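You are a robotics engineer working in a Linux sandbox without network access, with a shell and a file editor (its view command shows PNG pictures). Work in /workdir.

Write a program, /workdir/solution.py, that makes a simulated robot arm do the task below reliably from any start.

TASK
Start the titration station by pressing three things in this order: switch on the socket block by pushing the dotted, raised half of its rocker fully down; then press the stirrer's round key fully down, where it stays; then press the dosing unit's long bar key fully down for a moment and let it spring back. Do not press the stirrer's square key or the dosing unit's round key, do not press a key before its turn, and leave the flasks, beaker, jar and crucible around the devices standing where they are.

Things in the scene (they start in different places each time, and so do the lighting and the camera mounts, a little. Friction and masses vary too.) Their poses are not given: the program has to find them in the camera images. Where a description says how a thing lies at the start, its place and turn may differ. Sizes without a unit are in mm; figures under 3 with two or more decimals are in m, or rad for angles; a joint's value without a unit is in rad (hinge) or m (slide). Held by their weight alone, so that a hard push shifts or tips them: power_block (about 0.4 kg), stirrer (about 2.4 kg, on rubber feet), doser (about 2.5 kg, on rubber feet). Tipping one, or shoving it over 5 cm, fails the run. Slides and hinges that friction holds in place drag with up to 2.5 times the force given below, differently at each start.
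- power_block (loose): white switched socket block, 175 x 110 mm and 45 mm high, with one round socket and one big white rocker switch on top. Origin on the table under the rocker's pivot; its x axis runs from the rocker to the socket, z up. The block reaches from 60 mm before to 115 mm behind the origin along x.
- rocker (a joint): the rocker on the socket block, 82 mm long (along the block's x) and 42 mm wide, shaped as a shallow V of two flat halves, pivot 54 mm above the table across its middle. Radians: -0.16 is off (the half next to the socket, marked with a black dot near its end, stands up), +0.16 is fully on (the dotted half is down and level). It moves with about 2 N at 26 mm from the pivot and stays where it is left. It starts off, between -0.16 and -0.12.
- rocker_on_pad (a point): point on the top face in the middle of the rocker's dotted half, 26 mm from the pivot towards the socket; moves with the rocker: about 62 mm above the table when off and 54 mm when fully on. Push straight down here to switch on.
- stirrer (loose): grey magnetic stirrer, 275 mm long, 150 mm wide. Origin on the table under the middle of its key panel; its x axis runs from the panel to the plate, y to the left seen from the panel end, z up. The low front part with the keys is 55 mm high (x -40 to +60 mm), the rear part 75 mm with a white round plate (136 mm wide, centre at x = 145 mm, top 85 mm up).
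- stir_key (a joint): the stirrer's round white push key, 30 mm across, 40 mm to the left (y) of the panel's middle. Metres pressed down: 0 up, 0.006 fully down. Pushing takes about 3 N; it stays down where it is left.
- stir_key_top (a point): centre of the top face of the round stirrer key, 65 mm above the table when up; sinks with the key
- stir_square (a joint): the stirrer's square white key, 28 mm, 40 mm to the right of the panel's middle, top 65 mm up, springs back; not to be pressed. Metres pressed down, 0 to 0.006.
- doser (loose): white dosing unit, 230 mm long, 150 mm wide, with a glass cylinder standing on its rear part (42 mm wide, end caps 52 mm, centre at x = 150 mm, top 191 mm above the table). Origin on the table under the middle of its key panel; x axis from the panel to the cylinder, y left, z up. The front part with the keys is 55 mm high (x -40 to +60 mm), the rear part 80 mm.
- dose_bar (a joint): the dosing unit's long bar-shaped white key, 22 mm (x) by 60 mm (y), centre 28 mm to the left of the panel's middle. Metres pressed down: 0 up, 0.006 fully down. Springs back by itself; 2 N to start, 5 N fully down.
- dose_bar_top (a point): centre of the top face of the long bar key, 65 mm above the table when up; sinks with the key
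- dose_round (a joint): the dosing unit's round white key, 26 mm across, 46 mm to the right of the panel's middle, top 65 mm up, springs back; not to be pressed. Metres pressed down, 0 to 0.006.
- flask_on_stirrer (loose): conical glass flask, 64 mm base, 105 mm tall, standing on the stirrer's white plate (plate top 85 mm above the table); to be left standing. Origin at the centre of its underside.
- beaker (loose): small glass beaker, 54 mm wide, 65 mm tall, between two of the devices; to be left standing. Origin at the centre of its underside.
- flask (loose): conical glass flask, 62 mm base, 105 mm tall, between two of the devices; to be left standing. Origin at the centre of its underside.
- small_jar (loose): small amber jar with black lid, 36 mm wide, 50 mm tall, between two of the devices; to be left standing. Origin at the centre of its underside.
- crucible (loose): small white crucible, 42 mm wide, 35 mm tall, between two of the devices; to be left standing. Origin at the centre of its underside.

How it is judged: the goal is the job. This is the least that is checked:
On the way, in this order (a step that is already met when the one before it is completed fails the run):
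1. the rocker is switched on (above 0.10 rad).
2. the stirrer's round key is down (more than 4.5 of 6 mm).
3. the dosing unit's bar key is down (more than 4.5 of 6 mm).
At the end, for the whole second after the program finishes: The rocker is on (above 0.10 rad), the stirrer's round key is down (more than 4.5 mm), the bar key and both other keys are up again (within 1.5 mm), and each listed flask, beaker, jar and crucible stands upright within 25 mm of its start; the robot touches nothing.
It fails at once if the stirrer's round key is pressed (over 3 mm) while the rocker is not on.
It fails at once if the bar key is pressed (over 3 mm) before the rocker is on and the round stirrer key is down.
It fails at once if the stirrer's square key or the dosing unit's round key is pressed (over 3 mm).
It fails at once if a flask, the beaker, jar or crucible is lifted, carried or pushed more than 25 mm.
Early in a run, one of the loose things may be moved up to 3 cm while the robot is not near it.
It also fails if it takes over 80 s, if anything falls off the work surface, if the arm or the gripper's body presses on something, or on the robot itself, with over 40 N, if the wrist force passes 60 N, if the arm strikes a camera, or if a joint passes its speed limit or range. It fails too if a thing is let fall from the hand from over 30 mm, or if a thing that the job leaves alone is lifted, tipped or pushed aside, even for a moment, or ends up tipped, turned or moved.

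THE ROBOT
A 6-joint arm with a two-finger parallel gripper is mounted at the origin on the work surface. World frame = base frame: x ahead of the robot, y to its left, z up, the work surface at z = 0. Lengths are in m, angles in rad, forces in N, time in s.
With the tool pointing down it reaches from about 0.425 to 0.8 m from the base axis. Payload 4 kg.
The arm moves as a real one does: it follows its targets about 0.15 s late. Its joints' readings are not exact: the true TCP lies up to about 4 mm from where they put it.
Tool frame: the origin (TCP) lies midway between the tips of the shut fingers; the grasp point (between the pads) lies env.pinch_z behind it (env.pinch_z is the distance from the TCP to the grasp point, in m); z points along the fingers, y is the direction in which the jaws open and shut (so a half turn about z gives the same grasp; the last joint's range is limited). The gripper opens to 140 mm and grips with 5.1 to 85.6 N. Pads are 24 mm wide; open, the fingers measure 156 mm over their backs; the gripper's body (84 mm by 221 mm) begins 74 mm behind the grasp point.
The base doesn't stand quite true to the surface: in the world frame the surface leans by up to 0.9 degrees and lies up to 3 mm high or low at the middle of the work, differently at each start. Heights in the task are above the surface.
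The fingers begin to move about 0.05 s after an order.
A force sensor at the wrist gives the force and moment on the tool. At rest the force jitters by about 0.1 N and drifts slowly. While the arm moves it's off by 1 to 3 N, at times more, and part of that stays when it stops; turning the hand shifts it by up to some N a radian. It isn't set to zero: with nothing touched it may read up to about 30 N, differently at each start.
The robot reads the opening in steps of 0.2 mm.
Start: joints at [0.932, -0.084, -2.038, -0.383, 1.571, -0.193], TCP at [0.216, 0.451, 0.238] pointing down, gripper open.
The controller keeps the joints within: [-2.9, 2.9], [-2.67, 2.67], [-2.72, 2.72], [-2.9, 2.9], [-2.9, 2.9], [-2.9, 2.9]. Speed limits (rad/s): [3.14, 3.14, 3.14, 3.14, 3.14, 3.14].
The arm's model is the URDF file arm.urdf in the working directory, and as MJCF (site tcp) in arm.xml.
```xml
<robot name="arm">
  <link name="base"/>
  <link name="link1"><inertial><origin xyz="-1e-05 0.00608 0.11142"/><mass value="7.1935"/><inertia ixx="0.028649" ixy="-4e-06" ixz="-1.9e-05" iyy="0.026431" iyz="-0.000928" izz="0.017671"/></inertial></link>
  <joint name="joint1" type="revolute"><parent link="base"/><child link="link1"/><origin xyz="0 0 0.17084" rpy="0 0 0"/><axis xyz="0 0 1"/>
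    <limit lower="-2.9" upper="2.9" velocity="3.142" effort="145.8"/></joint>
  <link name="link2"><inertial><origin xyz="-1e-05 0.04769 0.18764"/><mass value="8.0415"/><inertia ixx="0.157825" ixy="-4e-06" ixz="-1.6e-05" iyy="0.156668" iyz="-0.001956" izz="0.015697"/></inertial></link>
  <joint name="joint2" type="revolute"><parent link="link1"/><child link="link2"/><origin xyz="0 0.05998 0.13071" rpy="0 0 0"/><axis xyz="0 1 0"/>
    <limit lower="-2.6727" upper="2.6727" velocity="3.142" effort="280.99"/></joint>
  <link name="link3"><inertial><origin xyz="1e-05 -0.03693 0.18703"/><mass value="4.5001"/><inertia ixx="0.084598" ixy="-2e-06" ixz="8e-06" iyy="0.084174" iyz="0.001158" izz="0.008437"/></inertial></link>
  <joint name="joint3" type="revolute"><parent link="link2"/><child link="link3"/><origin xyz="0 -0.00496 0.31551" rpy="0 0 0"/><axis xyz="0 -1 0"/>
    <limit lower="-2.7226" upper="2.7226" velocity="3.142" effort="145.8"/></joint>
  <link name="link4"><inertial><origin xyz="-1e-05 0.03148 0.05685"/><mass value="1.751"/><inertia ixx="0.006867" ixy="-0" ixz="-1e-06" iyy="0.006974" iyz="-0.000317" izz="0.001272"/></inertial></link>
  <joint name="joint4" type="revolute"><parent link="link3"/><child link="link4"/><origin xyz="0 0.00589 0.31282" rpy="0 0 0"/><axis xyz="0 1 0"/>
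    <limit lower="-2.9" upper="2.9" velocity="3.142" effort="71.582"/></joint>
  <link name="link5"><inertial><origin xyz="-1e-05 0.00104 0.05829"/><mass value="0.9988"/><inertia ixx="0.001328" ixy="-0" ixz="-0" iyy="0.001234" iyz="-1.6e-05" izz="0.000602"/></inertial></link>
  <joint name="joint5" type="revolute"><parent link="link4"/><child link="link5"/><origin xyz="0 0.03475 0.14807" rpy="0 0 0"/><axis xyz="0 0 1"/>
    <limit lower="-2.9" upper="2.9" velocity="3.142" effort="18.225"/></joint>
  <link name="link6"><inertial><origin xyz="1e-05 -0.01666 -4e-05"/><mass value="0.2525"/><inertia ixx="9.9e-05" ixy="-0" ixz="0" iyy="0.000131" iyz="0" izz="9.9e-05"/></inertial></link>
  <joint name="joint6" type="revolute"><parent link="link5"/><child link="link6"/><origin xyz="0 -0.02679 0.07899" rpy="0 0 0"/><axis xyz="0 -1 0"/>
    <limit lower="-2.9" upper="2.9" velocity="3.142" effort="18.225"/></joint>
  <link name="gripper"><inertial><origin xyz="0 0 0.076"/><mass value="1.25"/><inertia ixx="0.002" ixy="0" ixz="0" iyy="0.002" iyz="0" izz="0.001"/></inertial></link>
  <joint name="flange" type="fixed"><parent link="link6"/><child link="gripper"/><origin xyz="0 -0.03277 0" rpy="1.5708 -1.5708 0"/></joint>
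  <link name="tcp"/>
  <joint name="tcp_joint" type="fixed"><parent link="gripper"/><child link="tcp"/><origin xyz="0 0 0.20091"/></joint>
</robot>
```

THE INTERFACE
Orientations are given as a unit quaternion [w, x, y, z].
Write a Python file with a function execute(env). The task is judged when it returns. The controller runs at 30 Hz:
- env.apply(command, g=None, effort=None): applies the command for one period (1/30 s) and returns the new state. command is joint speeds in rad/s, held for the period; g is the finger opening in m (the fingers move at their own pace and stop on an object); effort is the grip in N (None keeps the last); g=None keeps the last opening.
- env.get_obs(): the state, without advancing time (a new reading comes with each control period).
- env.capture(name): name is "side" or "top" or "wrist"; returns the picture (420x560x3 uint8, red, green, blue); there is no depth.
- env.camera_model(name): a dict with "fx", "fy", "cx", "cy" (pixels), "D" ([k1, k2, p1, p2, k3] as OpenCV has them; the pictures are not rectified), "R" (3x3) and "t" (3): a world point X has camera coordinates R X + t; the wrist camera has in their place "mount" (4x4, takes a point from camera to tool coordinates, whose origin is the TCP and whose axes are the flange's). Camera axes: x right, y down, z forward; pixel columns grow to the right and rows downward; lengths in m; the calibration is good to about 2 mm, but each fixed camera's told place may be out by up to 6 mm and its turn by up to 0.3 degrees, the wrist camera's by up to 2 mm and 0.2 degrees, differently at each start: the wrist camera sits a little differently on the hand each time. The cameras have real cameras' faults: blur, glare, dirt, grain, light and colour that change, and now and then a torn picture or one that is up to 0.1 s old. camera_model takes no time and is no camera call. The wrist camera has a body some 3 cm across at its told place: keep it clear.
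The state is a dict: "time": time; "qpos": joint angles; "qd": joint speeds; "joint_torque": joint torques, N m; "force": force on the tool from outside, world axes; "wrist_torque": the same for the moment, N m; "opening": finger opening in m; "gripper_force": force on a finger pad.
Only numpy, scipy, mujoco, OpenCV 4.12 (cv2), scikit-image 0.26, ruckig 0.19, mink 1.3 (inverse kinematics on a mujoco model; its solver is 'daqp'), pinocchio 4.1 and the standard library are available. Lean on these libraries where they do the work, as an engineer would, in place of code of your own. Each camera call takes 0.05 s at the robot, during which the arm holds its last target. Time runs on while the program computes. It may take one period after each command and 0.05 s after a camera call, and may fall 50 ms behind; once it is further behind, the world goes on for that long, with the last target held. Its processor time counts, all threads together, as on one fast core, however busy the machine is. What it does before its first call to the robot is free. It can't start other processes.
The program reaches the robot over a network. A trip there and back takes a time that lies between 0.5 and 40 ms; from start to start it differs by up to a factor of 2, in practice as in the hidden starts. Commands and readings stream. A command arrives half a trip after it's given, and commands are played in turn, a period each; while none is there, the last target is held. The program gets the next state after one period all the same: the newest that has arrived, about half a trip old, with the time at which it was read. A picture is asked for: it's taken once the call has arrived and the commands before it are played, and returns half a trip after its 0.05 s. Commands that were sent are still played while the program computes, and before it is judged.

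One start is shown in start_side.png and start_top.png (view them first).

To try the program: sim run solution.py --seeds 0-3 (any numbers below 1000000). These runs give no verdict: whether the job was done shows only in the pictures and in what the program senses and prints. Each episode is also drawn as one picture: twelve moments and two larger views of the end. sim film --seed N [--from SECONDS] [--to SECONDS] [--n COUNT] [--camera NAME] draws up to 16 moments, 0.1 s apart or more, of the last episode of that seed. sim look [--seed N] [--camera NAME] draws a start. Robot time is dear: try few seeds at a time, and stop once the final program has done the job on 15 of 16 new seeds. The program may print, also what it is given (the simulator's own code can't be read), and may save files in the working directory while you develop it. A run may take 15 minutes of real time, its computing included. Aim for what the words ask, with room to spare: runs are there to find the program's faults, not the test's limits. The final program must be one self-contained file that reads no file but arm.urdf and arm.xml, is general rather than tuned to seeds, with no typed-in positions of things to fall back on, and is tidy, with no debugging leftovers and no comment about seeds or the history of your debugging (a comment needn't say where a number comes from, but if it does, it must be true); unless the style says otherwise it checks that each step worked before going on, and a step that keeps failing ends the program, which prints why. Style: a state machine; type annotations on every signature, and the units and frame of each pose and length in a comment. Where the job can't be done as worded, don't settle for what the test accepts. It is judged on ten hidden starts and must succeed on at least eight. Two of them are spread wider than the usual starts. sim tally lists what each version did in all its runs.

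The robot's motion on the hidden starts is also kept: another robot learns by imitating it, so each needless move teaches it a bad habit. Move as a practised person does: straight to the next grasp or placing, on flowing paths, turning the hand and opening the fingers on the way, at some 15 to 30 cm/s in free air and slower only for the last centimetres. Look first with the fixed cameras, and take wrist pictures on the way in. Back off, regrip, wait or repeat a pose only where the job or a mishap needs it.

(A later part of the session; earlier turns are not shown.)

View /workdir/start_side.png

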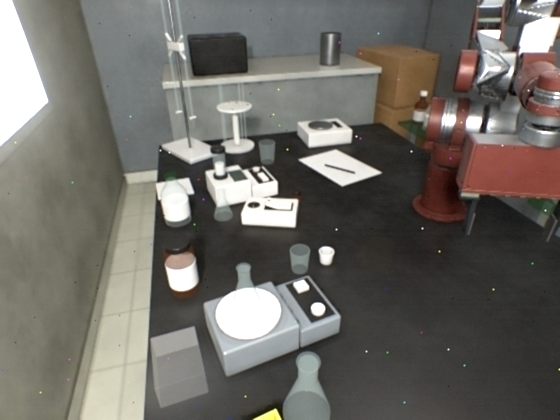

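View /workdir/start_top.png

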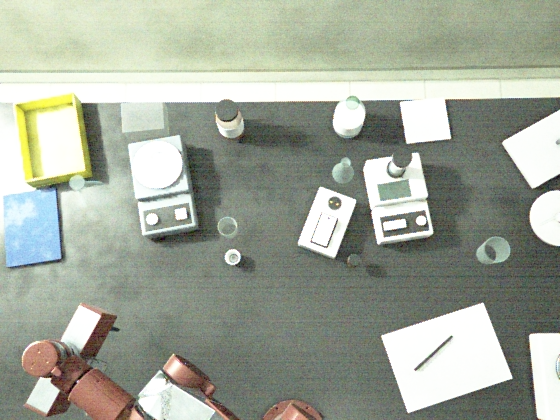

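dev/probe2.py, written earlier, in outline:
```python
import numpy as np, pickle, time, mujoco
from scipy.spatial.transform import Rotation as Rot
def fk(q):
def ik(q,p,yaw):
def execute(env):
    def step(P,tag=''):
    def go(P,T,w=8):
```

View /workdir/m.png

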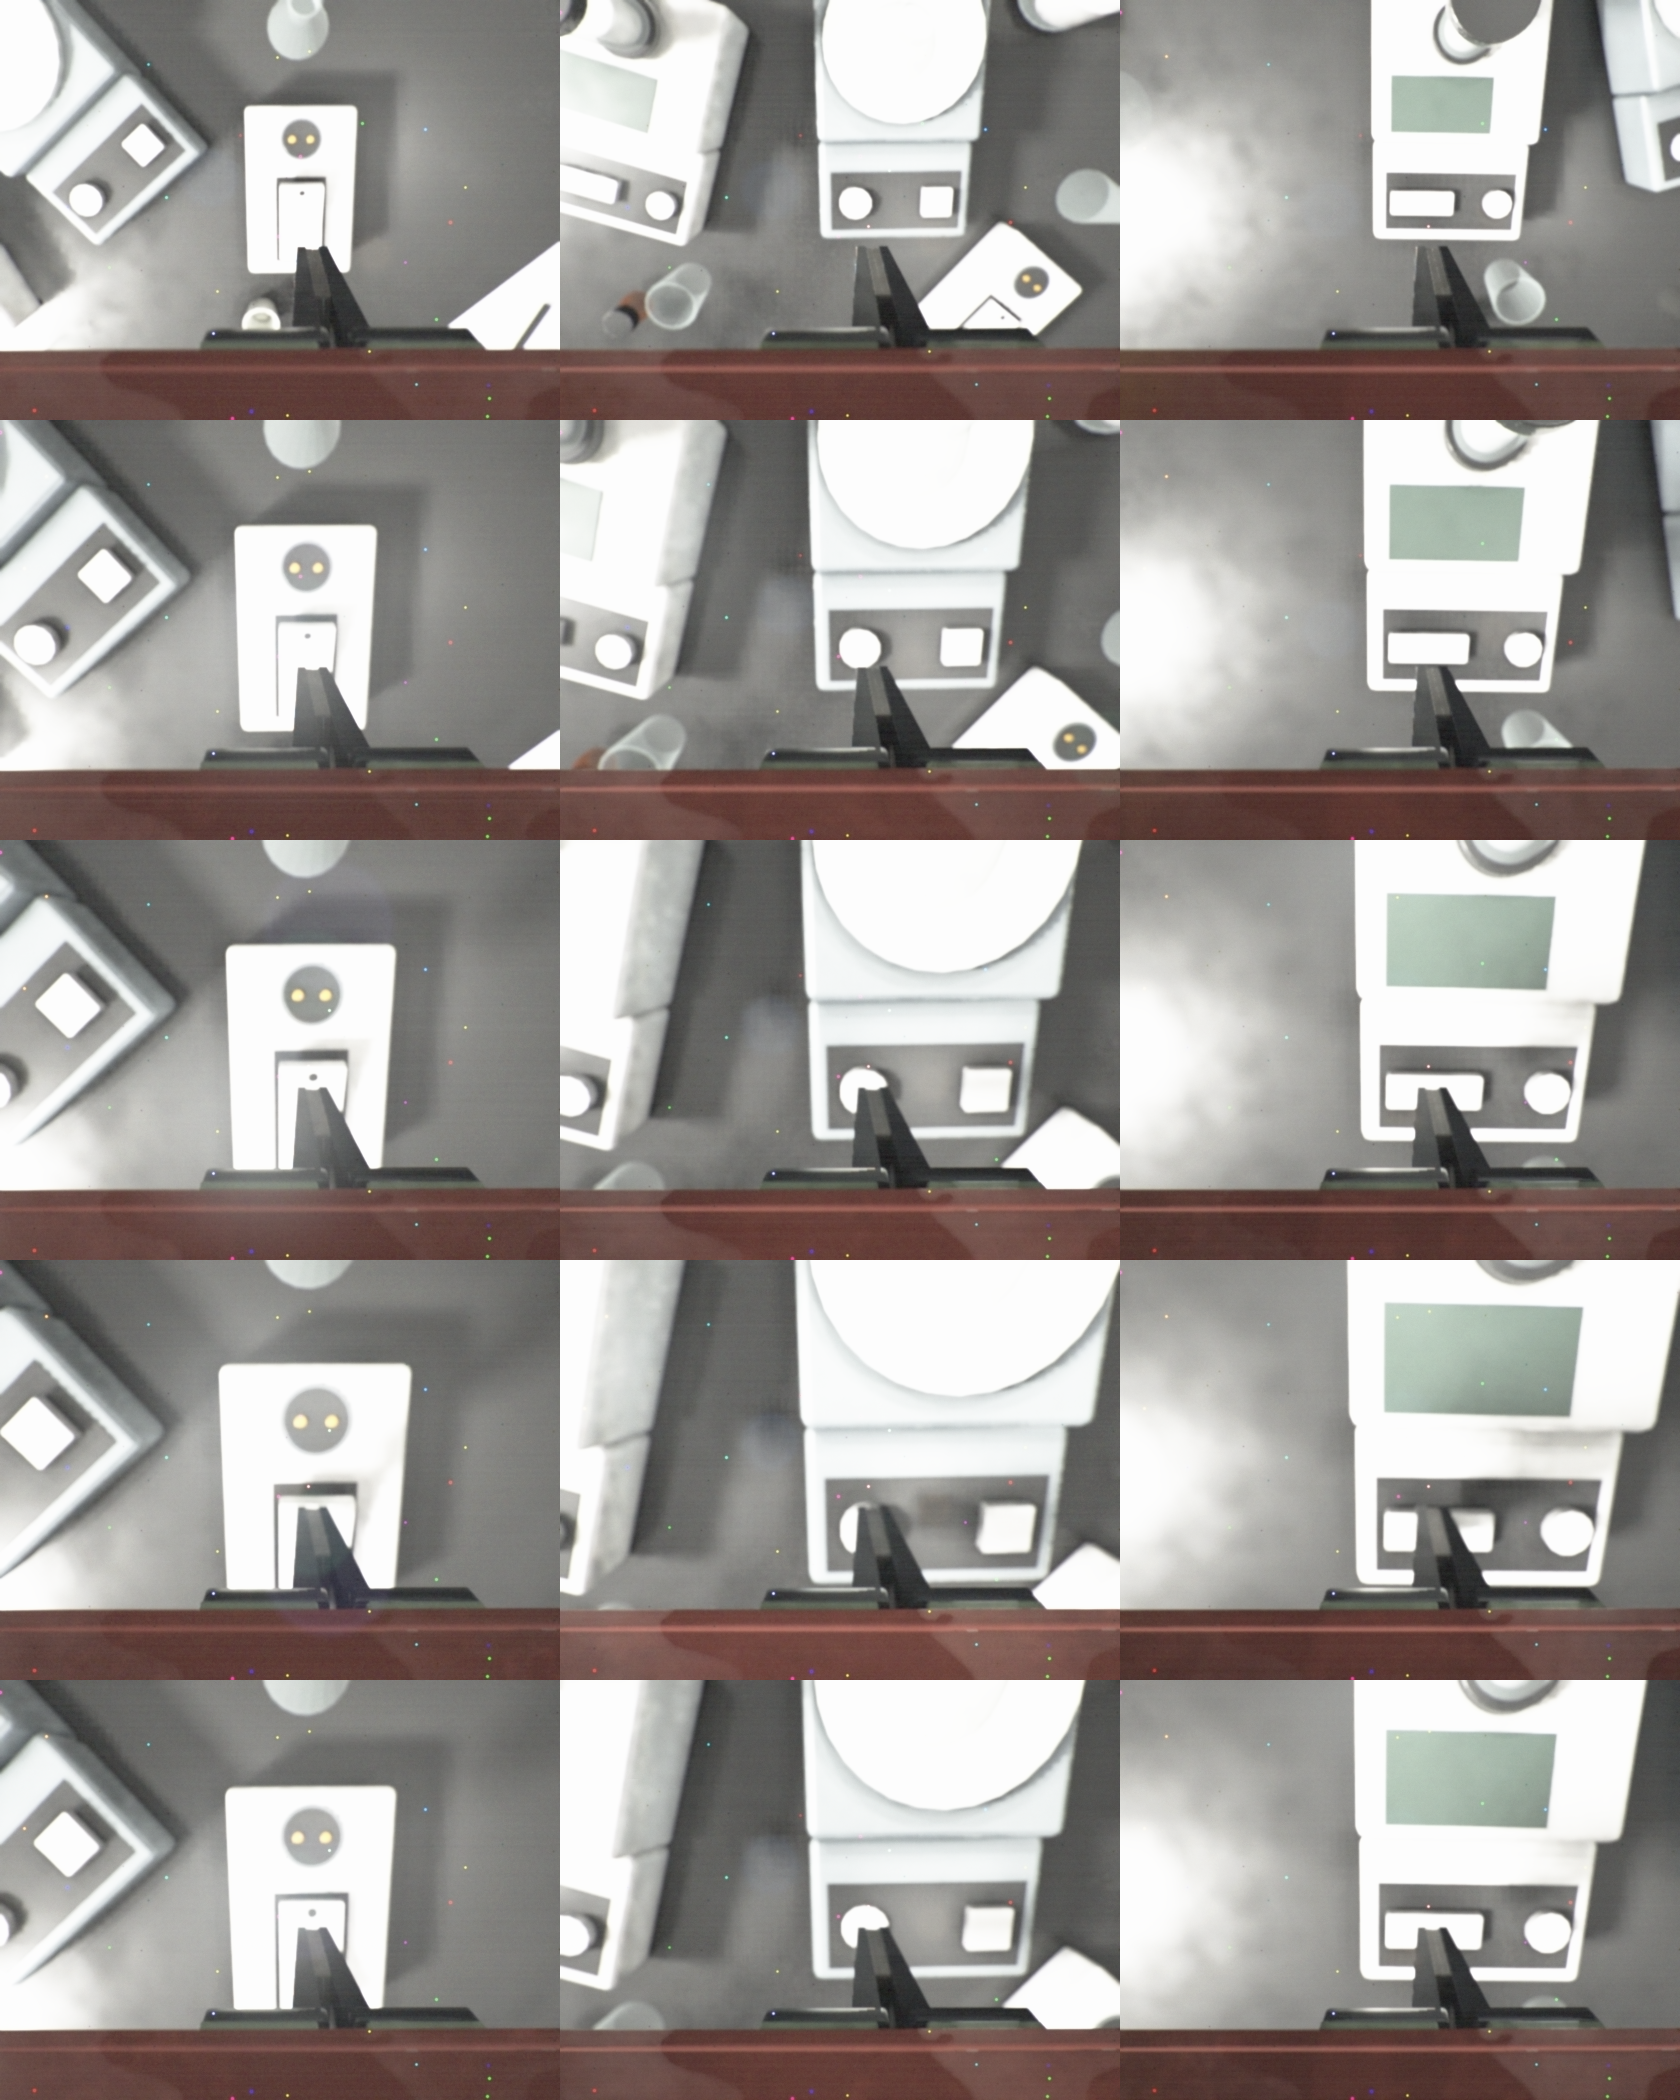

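```bash
cd /workdir; cat > dev/v2.py <<'E'
import pickle,cv2,numpy as np,sys
sys.path.insert(0,'dev')
from probe2 import fk
np.set_printoptions(precision=4,suppress=True,linewidth=150)
cams,log,pics=pickle.load(open('data/p2.pkl','rb'))
for l in log[:24:2]+log[100:102]+log[320:322]: print(l['time'],l['qpos']-l['qc'])
c=cams['wrist'];K=np.array([[c['fx'],0,c['cx']],[0,c['fy'],c['cy']],[0,0,1]])
out=[]
for i,(x,y,yaw,z) in [(0,(.5025,-.205,-25,.047)),(6,(.6285,-.065,15.5,.06)),(12,(.569,.204,-1,.062))]:
  row=[]
  for j in (0,1):
    _,I,o=pics[i+j];p,R=fk(o['qpos']);T=np.eye(4);T[:3,:3]=R;T[:3,3]=p;T=np.linalg.inv(T@c['mount'])
    r=.0004;X,Y=np.meshgrid(.2-np.arange(700)*r,.1-np.arange(500)*r,indexing='ij');a=np.radians(yaw)
    P=np.stack([x+X*np.cos(a)-Y*np.sin(a),y+X*np.sin(a)+Y*np.cos(a),0*X+z],-1).reshape(-1,3)
    uv=cv2.projectPoints(P,cv2.Rodrigues(T[:3,:3])[0],T[:3,3],K,c['D'])[0].reshape(700,500,2).astype(np.float32)
    row.append(cv2.remap(I,uv,None,cv2.INTER_CUBIC))
  out.append(np.vstack(row))
cv2.imwrite('m.png',np.hstack(out)[...,::-1])
E
python dev/v2.py
```

View /workdir/m.png

View /workdir/pics/film_2_0.png

```text
0.0333 [-0.0001  0.0077  0.0179  0.0241  0.      0.    ]
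0.1 [ 0.0003  0.0066  0.0149  0.0178 -0.0001 -0.    ]
0.1667 [ 0.0022  0.005   0.0112  0.0068  0.0002 -0.0003]
0.2333 [ 0.0051  0.0062  0.0123  0.0008  0.0001 -0.0009]
0.3 [ 0.0092  0.0102  0.0161 -0.0024  0.0001 -0.0017]
0.3667 [ 0.0142  0.0159  0.0214 -0.0046  0.0001 -0.0023]
0.4333 [ 0.0202  0.0227  0.0274 -0.0067  0.0002 -0.0029]
0.5 [ 0.0272  0.0303  0.0337 -0.0096  0.0002 -0.0035]
0.5667 [ 0.0351  0.038   0.0401 -0.012   0.0002 -0.0038]
0.6333 [ 0.0439  0.0461  0.0459 -0.0142  0.0002 -0.0037]
0.7 [ 0.0535  0.054   0.0509 -0.017   0.0002 -0.003 ]
0.7667 [ 0.064   0.0614  0.0551 -0.0206  0.0002 -0.0017]
3.3667 [ 0.0004 -0.0005  0.0089 -0.0046 -0.0001 -0.    ]
3.4 [ 0.0003 -0.0004  0.0089 -0.0046 -0.0001  0.    ]
10.9583 [ 0.      0.0016  0.0081 -0.008  -0.      0.    ]
10.9917 [ 0.      0.0015  0.008  -0.0066  0.      0.0001]
```

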